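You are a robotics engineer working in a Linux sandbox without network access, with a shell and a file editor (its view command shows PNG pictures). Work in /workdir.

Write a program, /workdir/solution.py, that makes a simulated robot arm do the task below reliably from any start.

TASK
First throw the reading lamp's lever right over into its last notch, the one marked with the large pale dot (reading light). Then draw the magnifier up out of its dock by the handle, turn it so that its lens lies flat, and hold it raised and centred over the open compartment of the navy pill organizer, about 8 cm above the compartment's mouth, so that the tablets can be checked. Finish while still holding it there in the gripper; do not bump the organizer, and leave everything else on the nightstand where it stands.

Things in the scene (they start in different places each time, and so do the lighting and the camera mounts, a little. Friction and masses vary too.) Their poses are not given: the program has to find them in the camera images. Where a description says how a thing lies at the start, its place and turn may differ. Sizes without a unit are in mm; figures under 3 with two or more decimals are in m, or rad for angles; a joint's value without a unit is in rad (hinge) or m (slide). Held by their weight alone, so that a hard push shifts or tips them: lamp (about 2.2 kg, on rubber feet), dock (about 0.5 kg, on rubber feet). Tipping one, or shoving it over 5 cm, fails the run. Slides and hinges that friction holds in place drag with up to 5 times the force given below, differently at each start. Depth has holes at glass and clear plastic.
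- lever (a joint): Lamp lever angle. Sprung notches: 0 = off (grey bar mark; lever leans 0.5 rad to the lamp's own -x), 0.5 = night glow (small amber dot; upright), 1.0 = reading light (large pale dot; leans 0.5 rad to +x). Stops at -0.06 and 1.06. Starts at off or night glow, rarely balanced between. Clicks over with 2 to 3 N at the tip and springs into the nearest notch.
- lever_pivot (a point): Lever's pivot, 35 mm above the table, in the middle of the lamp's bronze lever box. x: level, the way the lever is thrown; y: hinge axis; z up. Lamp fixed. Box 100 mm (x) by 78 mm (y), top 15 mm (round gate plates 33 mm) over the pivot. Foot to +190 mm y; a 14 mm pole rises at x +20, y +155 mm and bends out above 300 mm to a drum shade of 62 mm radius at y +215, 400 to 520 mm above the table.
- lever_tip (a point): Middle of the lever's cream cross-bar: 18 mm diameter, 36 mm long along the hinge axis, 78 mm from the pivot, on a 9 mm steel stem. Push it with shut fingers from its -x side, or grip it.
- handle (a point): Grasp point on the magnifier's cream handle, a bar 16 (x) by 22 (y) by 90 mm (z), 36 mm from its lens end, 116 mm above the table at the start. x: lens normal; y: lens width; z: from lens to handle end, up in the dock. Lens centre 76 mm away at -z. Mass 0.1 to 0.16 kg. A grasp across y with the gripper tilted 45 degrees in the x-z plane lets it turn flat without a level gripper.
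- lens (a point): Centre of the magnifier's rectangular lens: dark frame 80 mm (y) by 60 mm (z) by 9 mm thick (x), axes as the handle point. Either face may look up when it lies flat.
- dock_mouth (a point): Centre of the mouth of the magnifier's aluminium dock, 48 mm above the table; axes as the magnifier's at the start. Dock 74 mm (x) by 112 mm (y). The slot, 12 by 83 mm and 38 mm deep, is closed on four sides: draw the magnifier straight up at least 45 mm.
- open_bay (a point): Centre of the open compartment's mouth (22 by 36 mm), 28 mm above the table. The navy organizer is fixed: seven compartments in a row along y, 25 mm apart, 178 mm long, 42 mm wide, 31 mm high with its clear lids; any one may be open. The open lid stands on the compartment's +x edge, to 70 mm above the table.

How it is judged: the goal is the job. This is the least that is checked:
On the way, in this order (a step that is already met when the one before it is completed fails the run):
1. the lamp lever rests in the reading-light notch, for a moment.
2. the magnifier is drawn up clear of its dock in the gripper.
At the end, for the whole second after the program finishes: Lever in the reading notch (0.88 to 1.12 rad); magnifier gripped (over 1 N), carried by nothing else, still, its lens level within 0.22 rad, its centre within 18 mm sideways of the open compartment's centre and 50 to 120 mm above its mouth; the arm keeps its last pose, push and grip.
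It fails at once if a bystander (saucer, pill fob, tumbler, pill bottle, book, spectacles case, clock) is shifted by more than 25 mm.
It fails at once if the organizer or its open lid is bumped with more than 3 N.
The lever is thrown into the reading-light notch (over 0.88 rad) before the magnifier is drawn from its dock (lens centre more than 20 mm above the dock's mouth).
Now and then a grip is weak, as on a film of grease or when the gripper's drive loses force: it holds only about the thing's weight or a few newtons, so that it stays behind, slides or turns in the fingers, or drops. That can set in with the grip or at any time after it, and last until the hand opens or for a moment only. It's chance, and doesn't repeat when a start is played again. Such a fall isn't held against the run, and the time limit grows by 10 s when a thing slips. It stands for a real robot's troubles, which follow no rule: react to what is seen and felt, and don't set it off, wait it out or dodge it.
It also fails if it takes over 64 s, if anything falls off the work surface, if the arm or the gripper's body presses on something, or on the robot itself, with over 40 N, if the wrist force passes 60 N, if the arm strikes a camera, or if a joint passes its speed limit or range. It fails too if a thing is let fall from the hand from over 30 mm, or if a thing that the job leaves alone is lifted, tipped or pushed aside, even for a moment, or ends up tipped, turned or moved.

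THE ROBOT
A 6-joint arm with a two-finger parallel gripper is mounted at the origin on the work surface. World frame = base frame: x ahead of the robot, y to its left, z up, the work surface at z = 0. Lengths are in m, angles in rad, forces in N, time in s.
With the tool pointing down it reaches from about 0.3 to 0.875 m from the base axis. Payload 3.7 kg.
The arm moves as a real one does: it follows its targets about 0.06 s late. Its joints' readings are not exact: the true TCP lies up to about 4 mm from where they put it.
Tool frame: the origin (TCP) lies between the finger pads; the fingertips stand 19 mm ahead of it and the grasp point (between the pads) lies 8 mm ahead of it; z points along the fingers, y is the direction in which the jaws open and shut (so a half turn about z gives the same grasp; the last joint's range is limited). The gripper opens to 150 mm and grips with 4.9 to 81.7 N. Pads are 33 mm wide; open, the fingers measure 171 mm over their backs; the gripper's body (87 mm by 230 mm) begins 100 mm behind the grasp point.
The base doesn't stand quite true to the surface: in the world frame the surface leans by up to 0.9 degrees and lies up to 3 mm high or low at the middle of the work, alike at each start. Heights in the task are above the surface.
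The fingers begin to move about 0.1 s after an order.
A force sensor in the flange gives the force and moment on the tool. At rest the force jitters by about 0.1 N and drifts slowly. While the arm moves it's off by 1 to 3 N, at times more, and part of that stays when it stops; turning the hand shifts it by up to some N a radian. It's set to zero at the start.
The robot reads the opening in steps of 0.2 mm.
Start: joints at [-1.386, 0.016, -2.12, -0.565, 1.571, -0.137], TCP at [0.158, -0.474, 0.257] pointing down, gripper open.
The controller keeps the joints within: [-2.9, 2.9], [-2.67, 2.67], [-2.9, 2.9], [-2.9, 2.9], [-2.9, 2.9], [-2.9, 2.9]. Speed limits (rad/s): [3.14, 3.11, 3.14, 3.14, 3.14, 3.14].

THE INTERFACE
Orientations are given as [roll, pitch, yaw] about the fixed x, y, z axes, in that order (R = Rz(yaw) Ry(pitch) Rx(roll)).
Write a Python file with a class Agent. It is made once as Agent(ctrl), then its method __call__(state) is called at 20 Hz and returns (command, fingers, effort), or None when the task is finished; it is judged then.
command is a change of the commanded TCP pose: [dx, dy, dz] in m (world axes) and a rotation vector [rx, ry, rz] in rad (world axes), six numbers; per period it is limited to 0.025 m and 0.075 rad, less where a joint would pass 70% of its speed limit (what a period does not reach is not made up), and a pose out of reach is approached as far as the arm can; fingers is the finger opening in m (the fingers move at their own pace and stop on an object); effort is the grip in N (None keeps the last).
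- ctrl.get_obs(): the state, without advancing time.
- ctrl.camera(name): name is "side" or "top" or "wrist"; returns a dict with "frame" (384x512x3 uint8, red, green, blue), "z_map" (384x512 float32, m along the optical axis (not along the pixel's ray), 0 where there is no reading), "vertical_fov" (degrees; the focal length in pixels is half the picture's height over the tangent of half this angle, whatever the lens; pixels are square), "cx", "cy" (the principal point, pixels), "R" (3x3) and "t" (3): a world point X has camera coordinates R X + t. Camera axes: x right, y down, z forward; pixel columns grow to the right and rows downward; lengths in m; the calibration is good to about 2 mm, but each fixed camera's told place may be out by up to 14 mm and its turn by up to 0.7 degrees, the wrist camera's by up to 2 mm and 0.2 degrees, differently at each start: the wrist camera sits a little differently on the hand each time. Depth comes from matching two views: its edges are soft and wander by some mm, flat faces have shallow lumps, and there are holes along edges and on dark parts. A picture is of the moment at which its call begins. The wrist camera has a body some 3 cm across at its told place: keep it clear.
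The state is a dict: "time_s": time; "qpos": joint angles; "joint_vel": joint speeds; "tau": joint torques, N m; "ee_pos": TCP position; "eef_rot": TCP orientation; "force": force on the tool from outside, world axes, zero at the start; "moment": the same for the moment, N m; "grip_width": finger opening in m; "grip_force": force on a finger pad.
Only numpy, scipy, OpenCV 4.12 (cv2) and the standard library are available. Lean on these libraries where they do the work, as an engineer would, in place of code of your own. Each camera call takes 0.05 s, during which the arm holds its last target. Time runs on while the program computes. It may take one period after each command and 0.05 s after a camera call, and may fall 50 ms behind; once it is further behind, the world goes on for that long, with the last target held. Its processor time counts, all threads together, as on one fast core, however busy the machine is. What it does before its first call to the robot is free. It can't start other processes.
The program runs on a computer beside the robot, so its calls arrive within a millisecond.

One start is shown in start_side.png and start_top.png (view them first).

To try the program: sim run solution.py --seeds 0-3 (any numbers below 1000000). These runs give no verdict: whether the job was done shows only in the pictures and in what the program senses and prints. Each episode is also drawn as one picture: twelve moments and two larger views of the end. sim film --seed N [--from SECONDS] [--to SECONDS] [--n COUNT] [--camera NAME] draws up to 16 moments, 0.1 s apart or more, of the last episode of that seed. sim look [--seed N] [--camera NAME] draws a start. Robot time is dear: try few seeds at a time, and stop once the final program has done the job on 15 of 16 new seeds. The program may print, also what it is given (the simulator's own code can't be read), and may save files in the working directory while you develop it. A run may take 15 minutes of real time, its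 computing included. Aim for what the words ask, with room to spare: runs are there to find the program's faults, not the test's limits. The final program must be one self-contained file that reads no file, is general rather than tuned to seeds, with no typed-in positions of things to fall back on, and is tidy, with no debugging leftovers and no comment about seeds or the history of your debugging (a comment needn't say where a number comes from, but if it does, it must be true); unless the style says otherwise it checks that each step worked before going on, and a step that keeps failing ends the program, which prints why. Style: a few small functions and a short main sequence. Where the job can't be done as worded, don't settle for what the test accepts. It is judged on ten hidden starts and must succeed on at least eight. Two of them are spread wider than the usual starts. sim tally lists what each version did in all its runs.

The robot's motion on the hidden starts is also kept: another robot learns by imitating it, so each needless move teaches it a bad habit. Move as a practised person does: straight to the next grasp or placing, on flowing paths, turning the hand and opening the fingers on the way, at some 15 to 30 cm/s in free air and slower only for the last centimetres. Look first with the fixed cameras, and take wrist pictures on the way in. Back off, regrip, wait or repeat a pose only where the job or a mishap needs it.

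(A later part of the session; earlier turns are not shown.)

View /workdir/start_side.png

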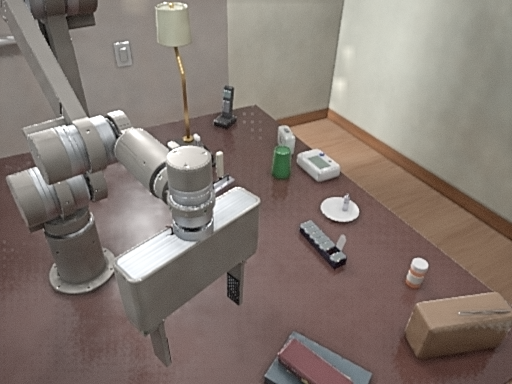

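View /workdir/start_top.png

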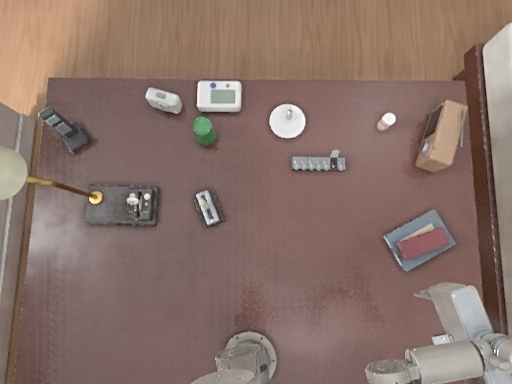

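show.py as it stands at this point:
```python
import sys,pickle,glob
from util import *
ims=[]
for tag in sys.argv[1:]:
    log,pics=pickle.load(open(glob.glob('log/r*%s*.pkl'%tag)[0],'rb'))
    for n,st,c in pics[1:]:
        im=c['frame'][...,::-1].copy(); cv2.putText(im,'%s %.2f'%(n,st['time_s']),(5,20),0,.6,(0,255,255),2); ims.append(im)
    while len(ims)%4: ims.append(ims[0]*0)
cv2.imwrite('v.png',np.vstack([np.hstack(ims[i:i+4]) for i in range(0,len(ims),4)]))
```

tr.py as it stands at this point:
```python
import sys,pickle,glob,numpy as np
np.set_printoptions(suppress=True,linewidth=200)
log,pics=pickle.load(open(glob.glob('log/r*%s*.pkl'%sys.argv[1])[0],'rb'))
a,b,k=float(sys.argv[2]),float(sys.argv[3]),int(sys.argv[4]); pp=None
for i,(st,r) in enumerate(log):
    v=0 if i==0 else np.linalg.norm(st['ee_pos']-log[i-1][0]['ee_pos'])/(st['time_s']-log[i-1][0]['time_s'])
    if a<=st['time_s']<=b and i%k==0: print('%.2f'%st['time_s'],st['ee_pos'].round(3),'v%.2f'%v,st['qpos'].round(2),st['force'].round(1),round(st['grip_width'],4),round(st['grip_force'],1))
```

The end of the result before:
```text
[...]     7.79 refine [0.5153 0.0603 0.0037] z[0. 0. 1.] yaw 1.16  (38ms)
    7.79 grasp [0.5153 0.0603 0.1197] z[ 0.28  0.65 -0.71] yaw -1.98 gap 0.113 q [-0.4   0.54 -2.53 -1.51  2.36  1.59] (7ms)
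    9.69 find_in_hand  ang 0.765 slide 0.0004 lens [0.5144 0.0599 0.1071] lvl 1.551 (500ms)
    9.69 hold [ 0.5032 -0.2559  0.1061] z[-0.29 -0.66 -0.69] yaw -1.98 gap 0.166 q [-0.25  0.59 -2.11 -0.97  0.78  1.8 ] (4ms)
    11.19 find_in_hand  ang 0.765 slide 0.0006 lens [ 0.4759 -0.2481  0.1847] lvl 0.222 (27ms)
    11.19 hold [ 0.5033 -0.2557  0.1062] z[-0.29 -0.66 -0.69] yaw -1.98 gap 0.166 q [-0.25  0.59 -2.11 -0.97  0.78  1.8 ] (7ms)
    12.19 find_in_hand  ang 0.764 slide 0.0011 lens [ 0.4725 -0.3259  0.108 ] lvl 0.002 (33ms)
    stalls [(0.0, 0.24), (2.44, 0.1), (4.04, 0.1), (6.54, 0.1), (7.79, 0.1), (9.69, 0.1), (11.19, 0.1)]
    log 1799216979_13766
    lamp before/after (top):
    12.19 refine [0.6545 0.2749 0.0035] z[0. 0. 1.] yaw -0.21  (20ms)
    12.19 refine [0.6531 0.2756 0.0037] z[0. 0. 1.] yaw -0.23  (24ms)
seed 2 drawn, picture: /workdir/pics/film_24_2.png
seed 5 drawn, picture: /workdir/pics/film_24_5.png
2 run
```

```bash
cd /workdir; cat > mk.py <<'E'
import sys
name,t0,dur,width=sys.argv[1],*map(float,sys.argv[2:5])
open(name+'.py','w').write(open('dev.py').read()+f'''
Base=Agent
class Agent(Base):
    tg=None; done=False; on=False
    def __call__(s,st):
        if s.tg is None and st['grip_force']>20: s.tg=st['time_s']
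        s.on=s.tg is not None and not s.done and {t0}<=st['time_s']-s.tg<{t0}+{dur}
        if s.on and {width}<.0225 and st['grip_width']>.012: st=dict(st,grip_force=40.)
        return Base.__call__(s,st)
    def inject(s,st,r):
        if r is None or not s.on: return r
        if r[1]>.03: s.done=True; return r
        return r[0],{width},4.9
''')
E
python3 mk.py inj_stay 0.0 1.0 0.026; python3 mk.py inj_swing 1.2 99 0.0; python3 mk.py inj_drop 1.5 0.4 0.032
sim run inj_stay.py --seeds 8; sim run inj_swing.py --seeds 9; sim run inj_drop.py --seeds 10
```

```text
seed 8: ran (16.32 s, 0.12 s of it while the program computed)
  peaks (forces smoothed over 0.04 s; joint_speed as a share of its limit): {'wrist_N': 4.78, 'joint_speed': 0.4}
  printed:
    0.00 refine [0.6512 0.0702 0.0107] z[0. 0. 1.] yaw 1.33  (31ms)
    0.00 find_bay [ 0.5195 -0.3974  0.0339] z[0. 0. 1.] yaw -0.24  (39ms)
    1.77 find_bay [ 0.5209 -0.3916  0.028 ] z[0. 0. 1.] yaw -0.24  (47ms)
    3.97 refine [0.604  0.2887 0.008 ] z[0. 0. 1.] yaw -0.00  (19ms)
    3.97 lever_angle 0.47  (0ms)
    5.87 refine [0.6033 0.2891 0.0083] z[0. 0. 1.] yaw -0.02  (20ms)
    5.87 lever_angle 1.00  (0ms)
    5.87 grasp [0.652  0.08   0.1215] z[ 0.17  0.69 -0.71] yaw -1.81 gap 0.277 q [-0.28  0.64 -2.02 -1.05  2.36  1.52] (8ms)
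    6.97 refine [0.6535 0.0775 0.0057] z[0. 0. 1.] yaw 1.21  (36ms)
    6.97 grasp [0.6535 0.0775 0.1217] z[ 0.25  0.66 -0.71] yaw -1.94 gap 0.254 q [-0.28  0.68 -2.09 -1.29  2.35  1.69] (8ms)
    8.87 find_in_hand  ang 0.773 slide 0.0580 lens [0.6533 0.0763 0.0509] lvl 1.560 (35ms)
    The magnifier slipped; taking a new grip.
    8.87 free_place [0.4535 0.0775 0.015 ] z[-0.  0. -1.] yaw -1.94 gap 0.118 q [ 0.02  0.64 -2.52 -1.59  1.57  1.96] (59ms)
    9.97 refine [0.6539 0.0775 0.0054] z[0. 0. 1.] yaw 1.21  (27ms)
    9.97 grasp [0.6539 0.0775 0.1214] z[ 0.25  0.66 -0.71] yaw -1.94 gap 0.254 q [-0.28  0.68 -2.09 -1.29  2.35  1.69] (7ms)
    10.47 refine [0.6543 0.0777 0.0057] z[0. 0. 1.] yaw 1.22  (28ms)
    10.47 grasp [0.6543 0.0777 0.1217] z[ 0.25  0.66 -0.71] yaw -1.93 gap 0.257 q [-0.28  0.68 -2.09 -1.27  2.35  1.68] (4ms)
    12.37 find_in_hand  ang 0.766 slide -0.0002 lens [0.6534 0.0765 0.1087] lvl 1.553 (27ms)
    12.37 hold [ 0.5472 -0.3205  0.1056] z[-0.25 -0.68 -0.69] yaw -1.93 gap 0.169 q [-0.33  0.71 -1.98 -1.1   0.77  1.6 ] (8ms)
    13.87 find_in_hand  ang 0.770 slide -0.0006 lens [ 0.5479 -0.2934  0.1863] lvl 0.218 (32ms)
    13.87 hold [ 0.5471 -0.3208  0.1056] z[-0.25 -0.67 -0.7 ] yaw -1.93 gap 0.169 q [-0.34  0.71 -1.98 -1.1   0.77  1.6 ] (7ms)
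    14.87 find_in_hand  ang 0.768 slide -0.0005 lens [ 0.5211 -0.3912  0.1079] lvl 0.002 (20ms)
    stalls [(0.0, 0.22), (1.77, 0.1), (3.97, 0.1), (5.87, 0.1), (6.97, 0.1), (8.87, 0.1), (9.97, 0.1), (10.47, 0.1), (12.37, 0.1), (13.87, 0.1)]
    log 1799217049_16185
    lamp before/after (top):
    14.87 refine [0.6035 0.2816 0.0135] z[0. 0. 1.] yaw 0.00  (32ms)
    14.87 refine [0.6041 0.2822 0.0136] z[0. 0. 1.] yaw -0.02  (27ms)
seed 8 drawn, picture: /workdir/pics/film_25_8.png
1 run
seed 9: ran (45.43 s, 0.23 s of it while the program computed)
  peaks (forces smoothed over 0.04 s; joint_speed as a share of its limit): {'wrist_N': 16.52, 'joint_speed': 0.57}
  printed:
    0.00 refine [ 0.5287 -0.2039  0.0026] z[0. 0. 1.] yaw -1.43  (50ms)
    0.00 find_bay [0.5593 0.1452 0.0351] z[0. 0. 1.] yaw 0.26  (43ms)
    3.67 find_bay [0.5456 0.1384 0.0383] z[0. 0. 1.] yaw 0.26  (43ms)
    4.02 refine [0.5007 0.3541 0.0129] z[0. 0. 1.] yaw 0.39  (32ms)
    4.02 lever_angle 0.03  (3ms)
    6.42 refine [0.504  0.3563 0.0124] z[0. 0. 1.] yaw 0.39  (20ms)
    6.42 lever_angle 0.95  (0ms)
    6.42 grasp [ 0.513  -0.2095  0.1215] z[ 0.1  -0.7  -0.71] yaw -1.43 gap 0.157 q [-0.19  0.78 -2.4  -1.92  0.84  1.12] (7ms)
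    8.52 refine [ 0.5158 -0.2128  0.0047] z[0. 0. 1.] yaw -1.46  (63ms)
    8.52 grasp [ 0.5158 -0.2128  0.1207] z[ 0.08 -0.7  -0.71] yaw -1.46 gap 0.164 q [-0.19  0.77 -2.38 -1.87  0.83  1.15] (7ms)
    10.42 find_in_hand  ang -0.794 slide 0.0022 lens [ 0.5154 -0.2125  0.1058] lvl 1.562 (27ms)
    10.42 hold [0.5545 0.0608 0.1187] z[-0.08  0.7  -0.71] yaw -1.46 gap 0.177 q [-0.33  0.46 -2.01 -0.5   2.26  0.98] (7ms)
    11.87 find_in_hand  ang -0.793 slide 0.0025 lens [0.5359 0.0688 0.1913] lvl 0.229 (28ms)
    The magnifier slipped; taking a new grip.
    11.87 free_place [ 0.4299 -0.0121  0.0253] z[-0. -0. -1.] yaw -1.46 gap 0.088 q [-0.19  0.6  -2.61 -1.64  1.57  1.27] (31ms)
    13.07 find_in_hand  ang -0.796 slide 0.0024 lens [0.4292 0.0484 0.1897] lvl 0.726 (27ms)
    16.52 refine [ 0.5159 -0.2137  0.005 ] z[0. 0. 1.] yaw -1.46  (31ms)
    16.52 find_loose [ 0.4284 -0.01    0.0164] z[ 0.11 -0.99  0.04] yaw 1.53  (262ms)
    16.52 grasp [ 0.4284 -0.01    0.0164] z[-0.   -0.04 -1.  ] yaw -1.46 gap 0.086 q [-0.16  0.65 -2.62 -1.7   1.53  1.3 ] (8ms)
    16.62 refine [ 0.5154 -0.2137  0.0052] z[0. 0. 1.] yaw -1.46  (20ms)
    16.62 find_loose [ 0.4275 -0.0098  0.0165] z[ 0.11 -0.99  0.04] yaw 1.75  (115ms)
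    16.62 grasp [ 0.4275 -0.0098  0.0165] z[ 0.01 -0.04 -1.  ] yaw -1.46 gap 0.083 q [-0.16  0.66 -2.63 -1.73  1.53  1.3 ] (4ms)
    19.57 find_in_hand  ang -1.389 slide -0.0309 lens [0.4218 0.0341 0.1757] lvl 0.224 (44ms)
    The magnifier slipped; taking a new grip.
    19.57 free_place [ 0.4275 -0.0098  0.0253] z[-0. -0. -1.] yaw -1.46 gap 0.085 q [-0.18  0.6  -2.62 -1.65  1.57  1.28] (11ms)
    20.12 find_in_hand  ang 1.748 slide -0.0218 lens [ 0.4337 -0.0637  0.2574] lvl 0.194 (28ms)
    23.37 refine [ 0.5157 -0.2135  0.0051] z[0. 0. 1.] yaw -1.46  (31ms)
    23.37 find_loose [ 0.5128 -0.2007  0.0475] z[-0.95 -0.22  0.21] yaw 1.69  (235ms)
    23.37 grasp [ 0.5128 -0.2007  0.0475] z[ 0.1  -0.88 -0.46] yaw -2.91 gap 0.026 q [-0.07  1.25 -2.24 -2.27  0.51  2.51] (24ms)
    24.92 refine [ 0.5163 -0.2114  0.0025] z[0. 0. 1.] yaw -1.47  (28ms)
    24.92 find_loose [ 0.4309 -0.0232  0.0149] z[-0.13  0.99 -0.02] yaw 0.56  (107ms)
    24.92 grasp [ 0.4309 -0.0232  0.0149] z[-0.05 -0.03 -1.  ] yaw -1.44 gap 0.102 q [-0.19  0.61 -2.57 -1.56  1.53  1.25] (4ms)
    28.57 find_in_hand  ang -1.736 slide -0.0208 lens [0.4232 0.0312 0.1904] lvl 0.150 (32ms)
    28.57 hold [0.5529 0.0837 0.1196] z[ 0.02 -0.16 -0.99] yaw -1.44 gap 0.135 q [ 0.11  0.41 -2.15 -1.    1.41  1.54] (4ms)
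    29.17 find_in_hand  ang -1.610 slide -0.0188 lens [0.49   0.0917 0.2031] lvl 0.078 (44ms)
    29.17 hold [0.5532 0.0818 0.1229] z[ 0.01 -0.04 -1.  ] yaw -1.44 gap 0.145 q [ 0.04  0.39 -2.15 -0.98  1.53  1.48] (3ms)
    30.12 find_in_hand  ang 1.777 slide -0.0238 lens [0.5596 0.0311 0.1356] lvl 0.246 (23ms)
    30.12 hold [0.5386 0.1901 0.1185] z[-0.03  0.2  -0.98] yaw -1.44 gap 0.131 q [ 0.12  0.42 -2.15 -1.    1.78  1.56] (4ms)
    30.62 find_in_hand  ang -1.746 slide -0.0221 lens [0.5392 0.1858 0.176 ] lvl 0.272 (35ms)
    30.62 hold [0.5527 0.085  0.1195] z[ 0.02 -0.17 -0.98] yaw -1.44 gap 0.134 q [ 0.11  0.42 -2.15 -1.    1.4   1.55] (8ms)
    31.02 find_in_hand  ang 1.755 slide -0.0216 lens [0.5528 0.0882 0.2062] lvl 0.144 (32ms)
    31.02 hold [0.5383 0.1923 0.1192] z[-0.02  0.18 -0.98] yaw -1.44 gap 0.133 q [ 0.14  0.42 -2.15 -0.99  1.75  1.57] (3ms)
    31.42 find_in_hand  ang -1.751 slide -0.0238 lens [0.5393 0.1848 0.2113] lvl 0.162 (35ms)
    31.42 hold [0.5525 0.0867 0.1194] z[ 0.02 -0.18 -0.98] yaw -1.44 gap 0.134 q [ 0.12  0.42 -2.15 -1.    1.39  1.56] (7ms)
    31.82 find_in_hand  ang 1.767 slide -0.0235 lens [0.5515 0.0927 0.2129] lvl 0.172 (48ms)
    31.82 hold [0.5386 0.1905 0.1188] z[-0.03  0.19 -0.98] yaw -1.44 gap 0.132 q [ 0.13  0.42 -2.15 -1.    1.77  1.57] (7ms)
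    32.22 find_in_hand  ang -1.608 slide -0.0208 lens [0.5388 0.189  0.201 ] lvl 0.020 (47ms)
    32.22 hold [0.5529 0.0837 0.1229] z[ 0.   -0.04 -1.  ] yaw -1.44 gap 0.144 q [ 0.05  0.39 -2.15 -0.98  1.53  1.48] (4ms)
    The magnifier slipped; taking a new grip.
    32.57 free_place [0.3914 0.0152 0.0253] z[-0. -0. -1.] yaw -1.44 gap 0.049 q [-0.14  0.63 -2.73 -1.79  1.57  1.3 ] (25ms)
    33.67 find_in_hand  ang -1.749 slide -0.0253 lens [0.3951 0.0697 0.2503] lvl 0.173 (43ms)
    36.92 refine [ 0.5153 -0.2125  0.0051] z[0. 0. 1.] yaw -1.47  (23ms)
    36.92 find_loose [0.3881 0.0304 0.0168] z[ 0.13 -0.99  0.04] yaw 1.78  (100ms)
    36.92 grasp [0.3881 0.0304 0.0168] z[ 0.01 -0.04 -1.  ] yaw -1.44 gap 0.045 q [-0.07  0.7  -2.75 -1.89  1.53  1.37] (7ms)
    37.02 refine [ 0.514  -0.212   0.0051] z[0. 0. 1.] yaw -1.46  (32ms)
    37.02 find_loose [0.3883 0.0304 0.0171] z[ 0.15 -0.99  0.04] yaw 1.78  (80ms)
    37.02 grasp [0.3883 0.0304 0.0171] z[ 0.01 -0.04 -1.  ] yaw -1.42 gap 0.045 q [-0.07  0.7  -2.75 -1.89  1.53  1.35] (7ms)
    39.97 find_in_hand  ang -1.382 slide -0.0305 lens [0.381  0.0746 0.1759] lvl 0.231 (39ms)
    The magnifier slipped; taking a new grip.
    39.97 free_place [ 0.3883 -0.0096  0.0253] z[-0. -0. -1.] yaw -1.42 gap 0.046 q [-0.2   0.64 -2.74 -1.81  1.57  1.22] (16ms)
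    40.62 find_in_hand  ang 1.748 slide -0.0223 lens [ 0.3964 -0.0539  0.2562] lvl 0.190 (36ms)
    43.87 refine [ 0.514  -0.2139  0.0051] z[0. 0. 1.] yaw -1.47  (24ms)
    43.87 find_loose [ 0.3863 -0.0089  0.0163] z[ 0.15 -0.99  0.04] yaw 1.75  (87ms)
    Stopped: the magnifier cannot be kept in a firm grip
    stalls [(0.0, 0.22), (3.67, 0.1), (4.02, 0.1), (6.42, 0.1), (8.52, 0.1), (10.42, 0.1), (11.87, 0.1), (13.07, 0.1), (16.52, 0.1), (16.62, 0.1), (19.57, 0.1), (20.12, 0.1), (23.37, 0.1), (24.92, 0.1), (28.57, 0.1), (29.17, 0.1), (30.12, 0.1), (30.62, 0.1), (31.02, 0.1), (31.42, 0.1), (31.82, 0.1), (32.22, 0.1), (33.67, 0.1), (36.92, 0.1), (37.02, 0.1), (39.97, 0.1), (40.62, 0.1)]
    log 1799217170_17938
    lamp before/after (top):
    43.87 refine [0.5173 0.3638 0.0095] z[0. 0. 1.] yaw 0.38  (28ms)
    43.87 refine [0.5193 0.3631 0.0095] z[0. 0. 1.] yaw 0.39  (28ms)
seed 9 drawn, picture: /workdir/pics/film_26_9.png
1 run
seed 10: stopped at 11.03 s: the force at the wrist passed 60 N (11.03 s, 0.18 s of it while the program computed)
  peaks (forces smoothed over 0.04 s; joint_speed as a share of its limit): {'wrist_N': 60.69, 'joint_speed': 0.28}
  printed:
    0.00 refine [ 0.4859 -0.0451  0.0029] z[0. 0. 1.] yaw 1.31  (27ms)
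    0.00 find_bay [ 0.5103 -0.3182  0.0257] z[0. 0. 1.] yaw -0.06  (35ms)
    1.98 find_bay [ 0.5131 -0.3214  0.0269] z[0. 0. 1.] yaw -0.06  (36ms)
    3.93 refine [0.5087 0.2857 0.0062] z[0. 0. 1.] yaw -0.20  (15ms)
    3.93 lever_angle 0.01  (3ms)
    6.43 refine [0.5763 0.2788 0.0063] z[0. 0. 1.] yaw 0.03  (31ms)
    6.43 lever_angle 0.07  (3ms)
    8.88 refine [0.5765 0.279  0.0062] z[0. 0. 1.] yaw 0.05  (16ms)
    8.88 lever_angle 1.02  (3ms)
    8.88 grasp [ 0.5548 -0.0496  0.115 ] z[ 0.18  0.68 -0.71] yaw -1.83 gap 0.144 q [-0.55  0.47 -2.16 -0.77  2.31  1.17] (8ms)
    10.38 refine [ 0.4886 -0.0473  0.0029] z[0. 0. 1.] yaw 1.32  (32ms)
    10.38 grasp [ 0.4886 -0.0473  0.1189] z[ 0.18  0.68 -0.71] yaw -1.83 gap 0.169 q [-0.62  0.34 -2.31 -0.74  2.29  1.08] (7ms)
    Stopped: the hand ran into something
    stalls [(0.0, 0.28), (1.98, 0.1), (3.93, 0.1), (6.43, 0.1), (8.88, 0.1), (10.38, 0.1)]
seed 10 drawn, picture: /workdir/pics/film_27_10.png
1 run
```

```bash
cd /workdir; sim film --seed 10 --from 4.4 --to 6.0 --n 16 --camera wrist; sim film --seed 10 --from 4.4 --to 6.0 --n 8 --camera side; python3 show.py 17938; python3 -c "
import cv2;i=cv2.imread('v.png');cv2.imwrite('v.png',i[384:384*5])"; python3 tr.py 17938 4.5 6.4 1
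```

View /workdir/v.png

```text
picture: /workdir/pics/part_0_10.png
picture: /workdir/pics/part_1_10.png
4.52 [0.428 0.324 0.153] v0.18 [ 0.52  0.3  -2.2  -0.93  1.57  1.68] [-0.1  0.6  0.5] 0.0004 0.0
4.57 [0.429 0.325 0.144] v0.18 [ 0.52  0.32 -2.2  -0.96  1.57  1.68] [-0.5  0.6  0.7] 0.0004 0.0
4.62 [0.43  0.325 0.135] v0.18 [ 0.52  0.35 -2.21 -0.99  1.57  1.68] [-0.1  0.2  0.2] 0.0004 0.0
4.67 [0.431 0.326 0.126] v0.18 [ 0.52  0.37 -2.22 -1.02  1.57  1.69] [-0.3  0.2 -0.6] 0.0004 0.0
4.72 [0.432 0.326 0.118] v0.16 [ 0.52  0.39 -2.22 -1.04  1.57  1.69] [ 1.3 -0.5 -0.8] 0.0004 0.0
4.77 [0.433 0.326 0.112] v0.13 [ 0.52  0.41 -2.22 -1.06  1.57  1.69] [ 0.4 -1.1 -0.5] 0.0004 0.0
4.82 [0.434 0.327 0.107] v0.10 [ 0.52  0.43 -2.22 -1.07  1.57  1.69] [-0.1 -0.1 -1. ] 0.0004 0.0
4.87 [0.436 0.328 0.105] v0.07 [ 0.52  0.44 -2.21 -1.07  1.57  1.7 ] [-0.1  0.1 -0.9] 0.0004 0.0
4.92 [0.44  0.329 0.105] v0.07 [ 0.52  0.44 -2.2  -1.07  1.57  1.7 ] [-0.4  0.7 -0.2] 0.0004 0.0
4.97 [0.444 0.331 0.106] v0.09 [ 0.52  0.44 -2.19 -1.06  1.57  1.7 ] [-0.4 -0.6 -0.9] 0.0004 0.0
5.02 [0.447 0.332 0.109] v0.10 [ 0.52  0.44 -2.18 -1.05  1.57  1.7 ] [-0.3 -0.3 -1.5] 0.0004 0.0
5.07 [0.451 0.334 0.112] v0.11 [ 0.52  0.44 -2.16 -1.03  1.57  1.69] [-0.2  0.4 -0.8] 0.0004 0.0
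5.12 [0.455 0.335 0.115] v0.10 [ 0.51  0.44 -2.15 -1.02  1.57  1.69] [-2.  -0.  -1.5] 0.0004 0.8
5.17 [0.458 0.336 0.118] v0.08 [ 0.51  0.44 -2.14 -1.    1.57  1.69] [-3.5 -1.1 -2.7] 0.0004 1.6
5.22 [0.461 0.338 0.12 ] v0.08 [ 0.51  0.44 -2.12 -0.99  1.57  1.69] [-2.8 -1.5 -3.3] 0.0004 1.5
5.27 [0.465 0.339 0.123] v0.09 [ 0.51  0.44 -2.11 -0.98  1.57  1.69] [-2.3 -1.4 -2.5] 0.0004 0.4
5.32 [0.469 0.341 0.126] v0.11 [ 0.51  0.44 -2.1  -0.96  1.57  1.69] [-1.2 -1.6 -2.3] 0.0004 0.5
5.37 [0.473 0.343 0.129] v0.11 [ 0.51  0.44 -2.08 -0.95  1.57  1.69] [ 0.5 -0.1 -0.1] 0.0004 0.0
5.42 [0.477 0.344 0.131] v0.10 [ 0.51  0.44 -2.07 -0.94  1.57  1.69] [0.5 0.3 0.1] 0.0004 0.0
5.47 [0.481 0.346 0.132] v0.08 [ 0.51  0.44 -2.05 -0.93  1.57  1.69] [-0.3 -0.6 -0.4] 0.0004 0.0
5.52 [0.484 0.347 0.133] v0.08 [ 0.51  0.45 -2.04 -0.92  1.57  1.69] [-2.3 -0.3  1.5] 0.0004 0.6
5.57 [0.488 0.349 0.133] v0.08 [ 0.51  0.45 -2.03 -0.91  1.57  1.69] [-1.5 -0.5  1.3] 0.0004 0.5
5.62 [0.491 0.35  0.132] v0.08 [ 0.51  0.46 -2.02 -0.91  1.57  1.69] [-3.5 -1.4  2.8] 0.0004 1.6
5.67 [0.495 0.352 0.132] v0.08 [ 0.51  0.47 -2.   -0.9   1.57  1.68] [-3.2 -1.6  2.6] 0.0004 1.5
5.72 [0.499 0.353 0.131] v0.09 [ 0.5   0.48 -1.99 -0.9   1.57  1.68] [-2.7 -2.7  2.1] 0.0004 1.5
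5.77 [0.503 0.355 0.13 ] v0.09 [ 0.5   0.49 -1.98 -0.89  1.57  1.68] [0.  0.4 0.7] 0.0004 0.0
5.82 [0.507 0.357 0.129] v0.09 [ 0.5   0.5  -1.96 -0.89  1.57  1.68] [-0.3 -0.6 -0.2] 0.0004 0.2
5.87 [0.51  0.358 0.127] v0.07 [ 0.5   0.5  -1.95 -0.89  1.57  1.68] [-0.2  0.5 -0.3] 0.0004 0.1
5.92 [0.513 0.359 0.126] v0.06 [ 0.5   0.51 -1.95 -0.89  1.57  1.68] [-0.4  0.2 -0.6] 0.0004 0.0
5.97 [0.514 0.359 0.125] v0.04 [ 0.5   0.52 -1.94 -0.88  1.57  1.68] [-0.5  0.8 -0.6] 0.0004 0.0
6.02 [0.515 0.36  0.125] v0.02 [ 0.5   0.52 -1.94 -0.88  1.57  1.68] [ 0.3  0.8 -0.4] 0.0004 0.0
6.07 [0.515 0.36  0.125] v0.01 [ 0.5   0.52 -1.94 -0.88  1.57  1.68] [ 0.3  0.2 -1. ] 0.0004 0.0
6.12 [0.515 0.359 0.126] v0.03 [ 0.5   0.51 -1.94 -0.87  1.57  1.68] [-0.3  0.1 -1.9] 0.0004 0.0
6.17 [0.514 0.359 0.13 ] v0.07 [ 0.5   0.5  -1.94 -0.86  1.57  1.68] [ 0.7  0.1 -2. ] 0.0004 0.0
6.22 [0.513 0.358 0.135] v0.11 [ 0.5   0.49 -1.94 -0.85  1.57  1.68] [ 0.7  0.8 -2.1] 0.0004 0.0
6.27 [0.511 0.357 0.141] v0.13 [ 0.5   0.48 -1.94 -0.84  1.57  1.68] [ 0.6  0.3 -1.3] 0.0004 0.0
6.32 [0.51  0.357 0.149] v0.16 [ 0.5   0.46 -1.93 -0.82  1.57  1.68] [ 0.5  0.8 -1. ] 0.0004 0.0
6.37 [0.508 0.356 0.158] v0.18 [ 0.5   0.44 -1.93 -0.8   1.57  1.68] [ 0.6  0.3 -1.4] 0.0004 0.0
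```

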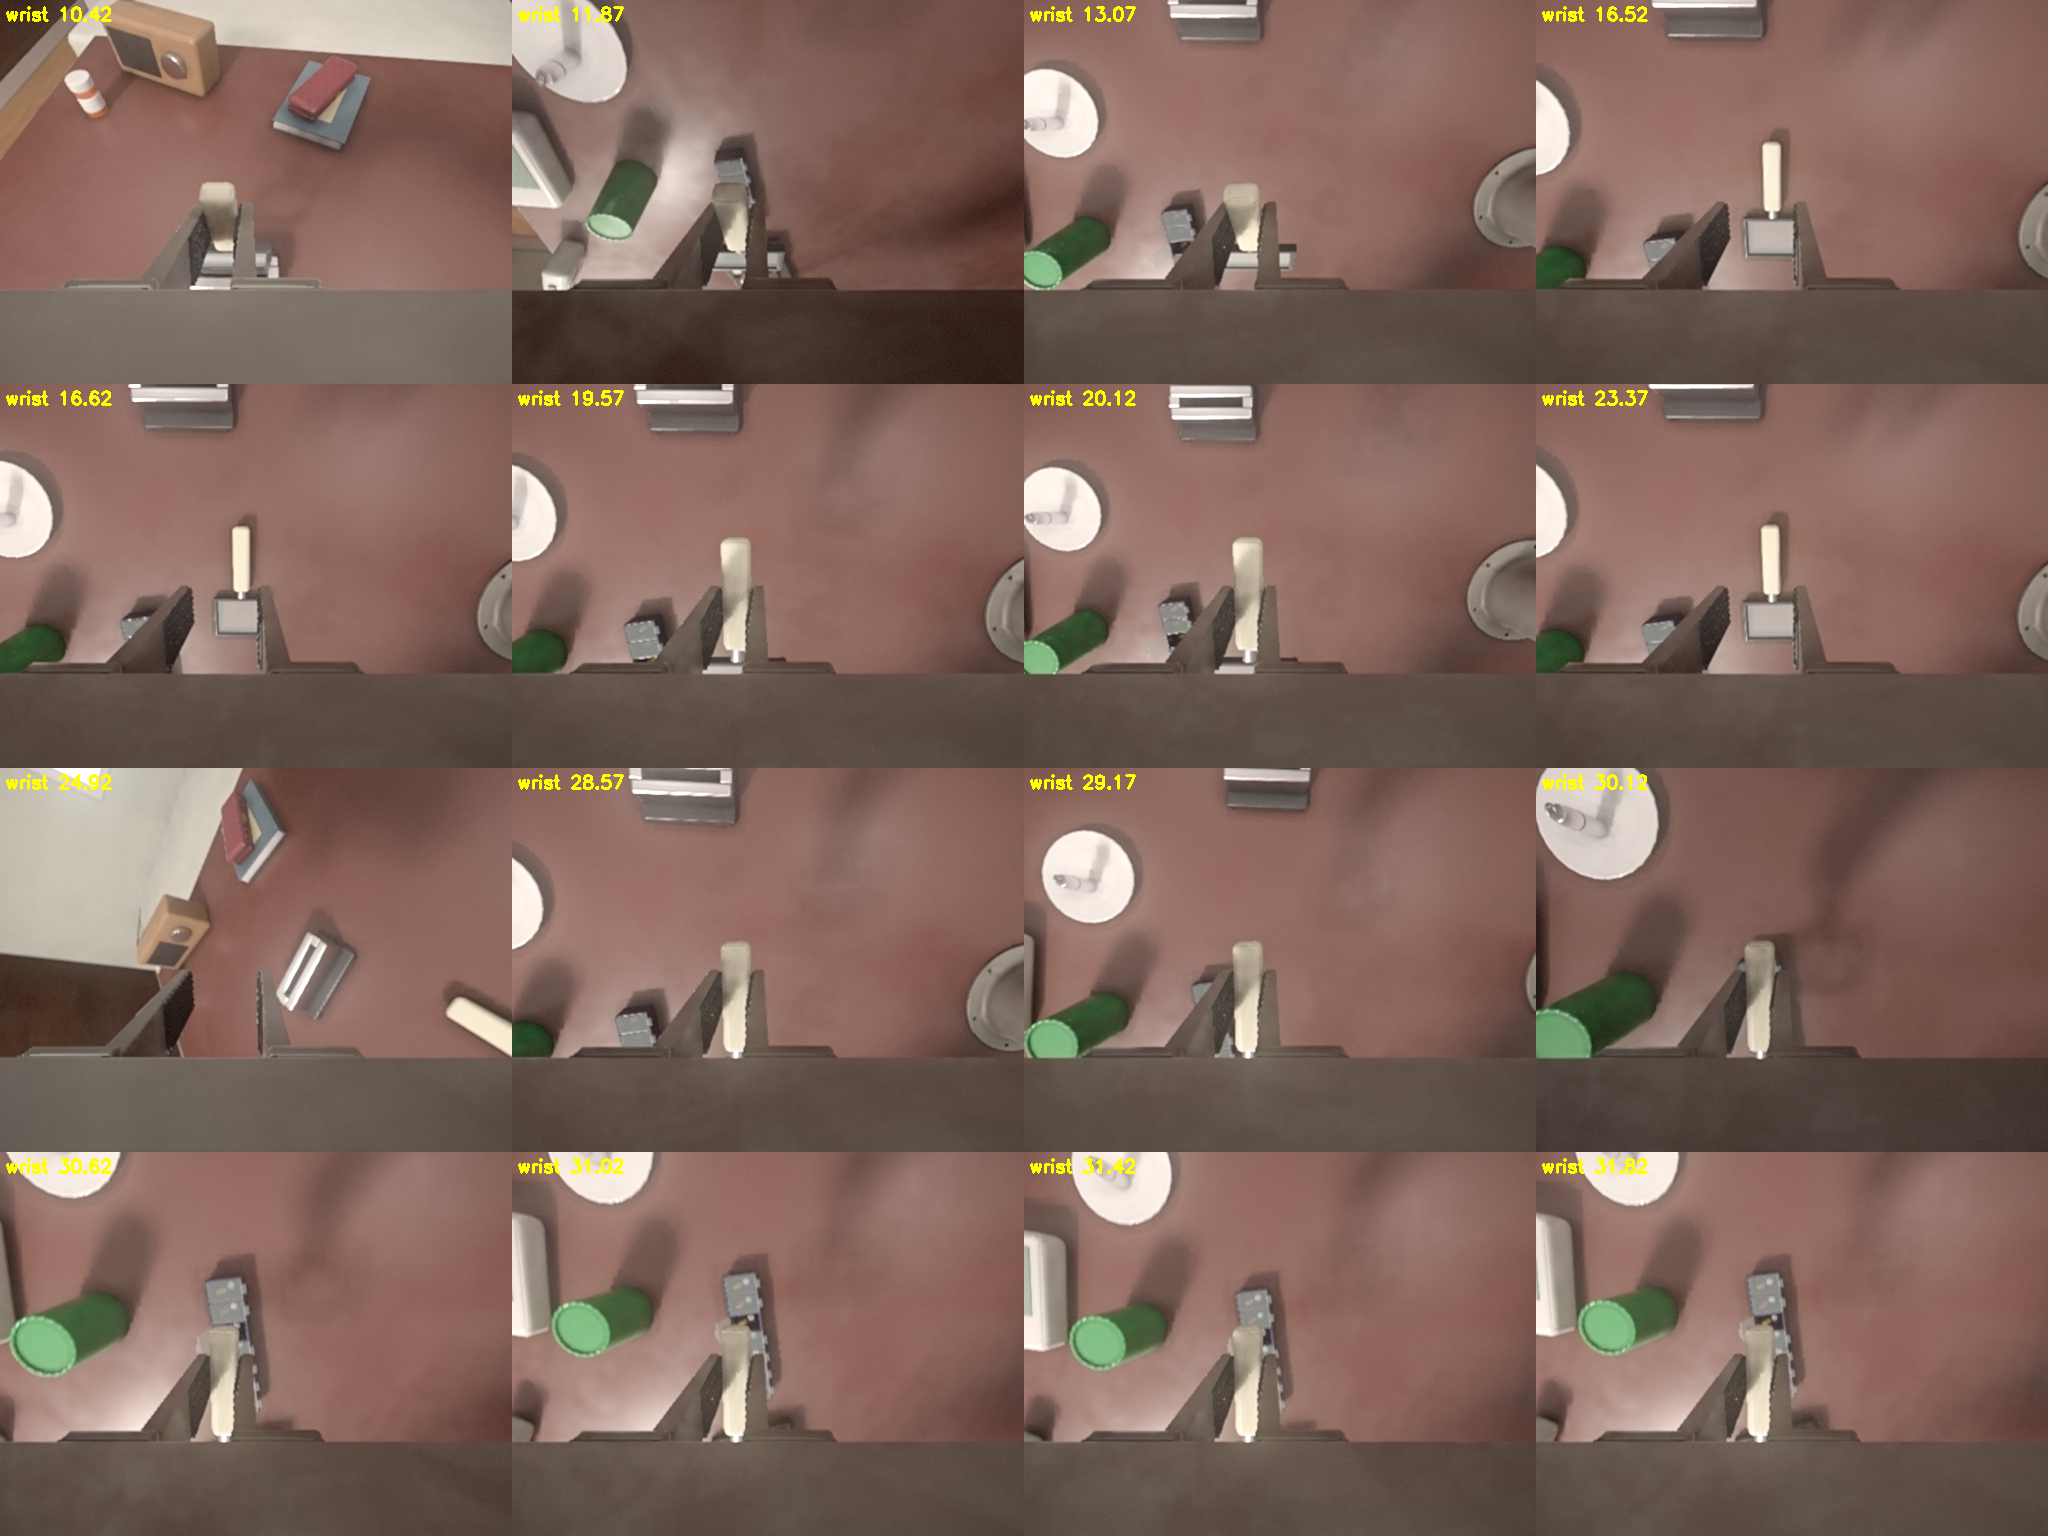

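View /workdir/pics/part_0_10.png

View /workdir/pics/part_1_10.png

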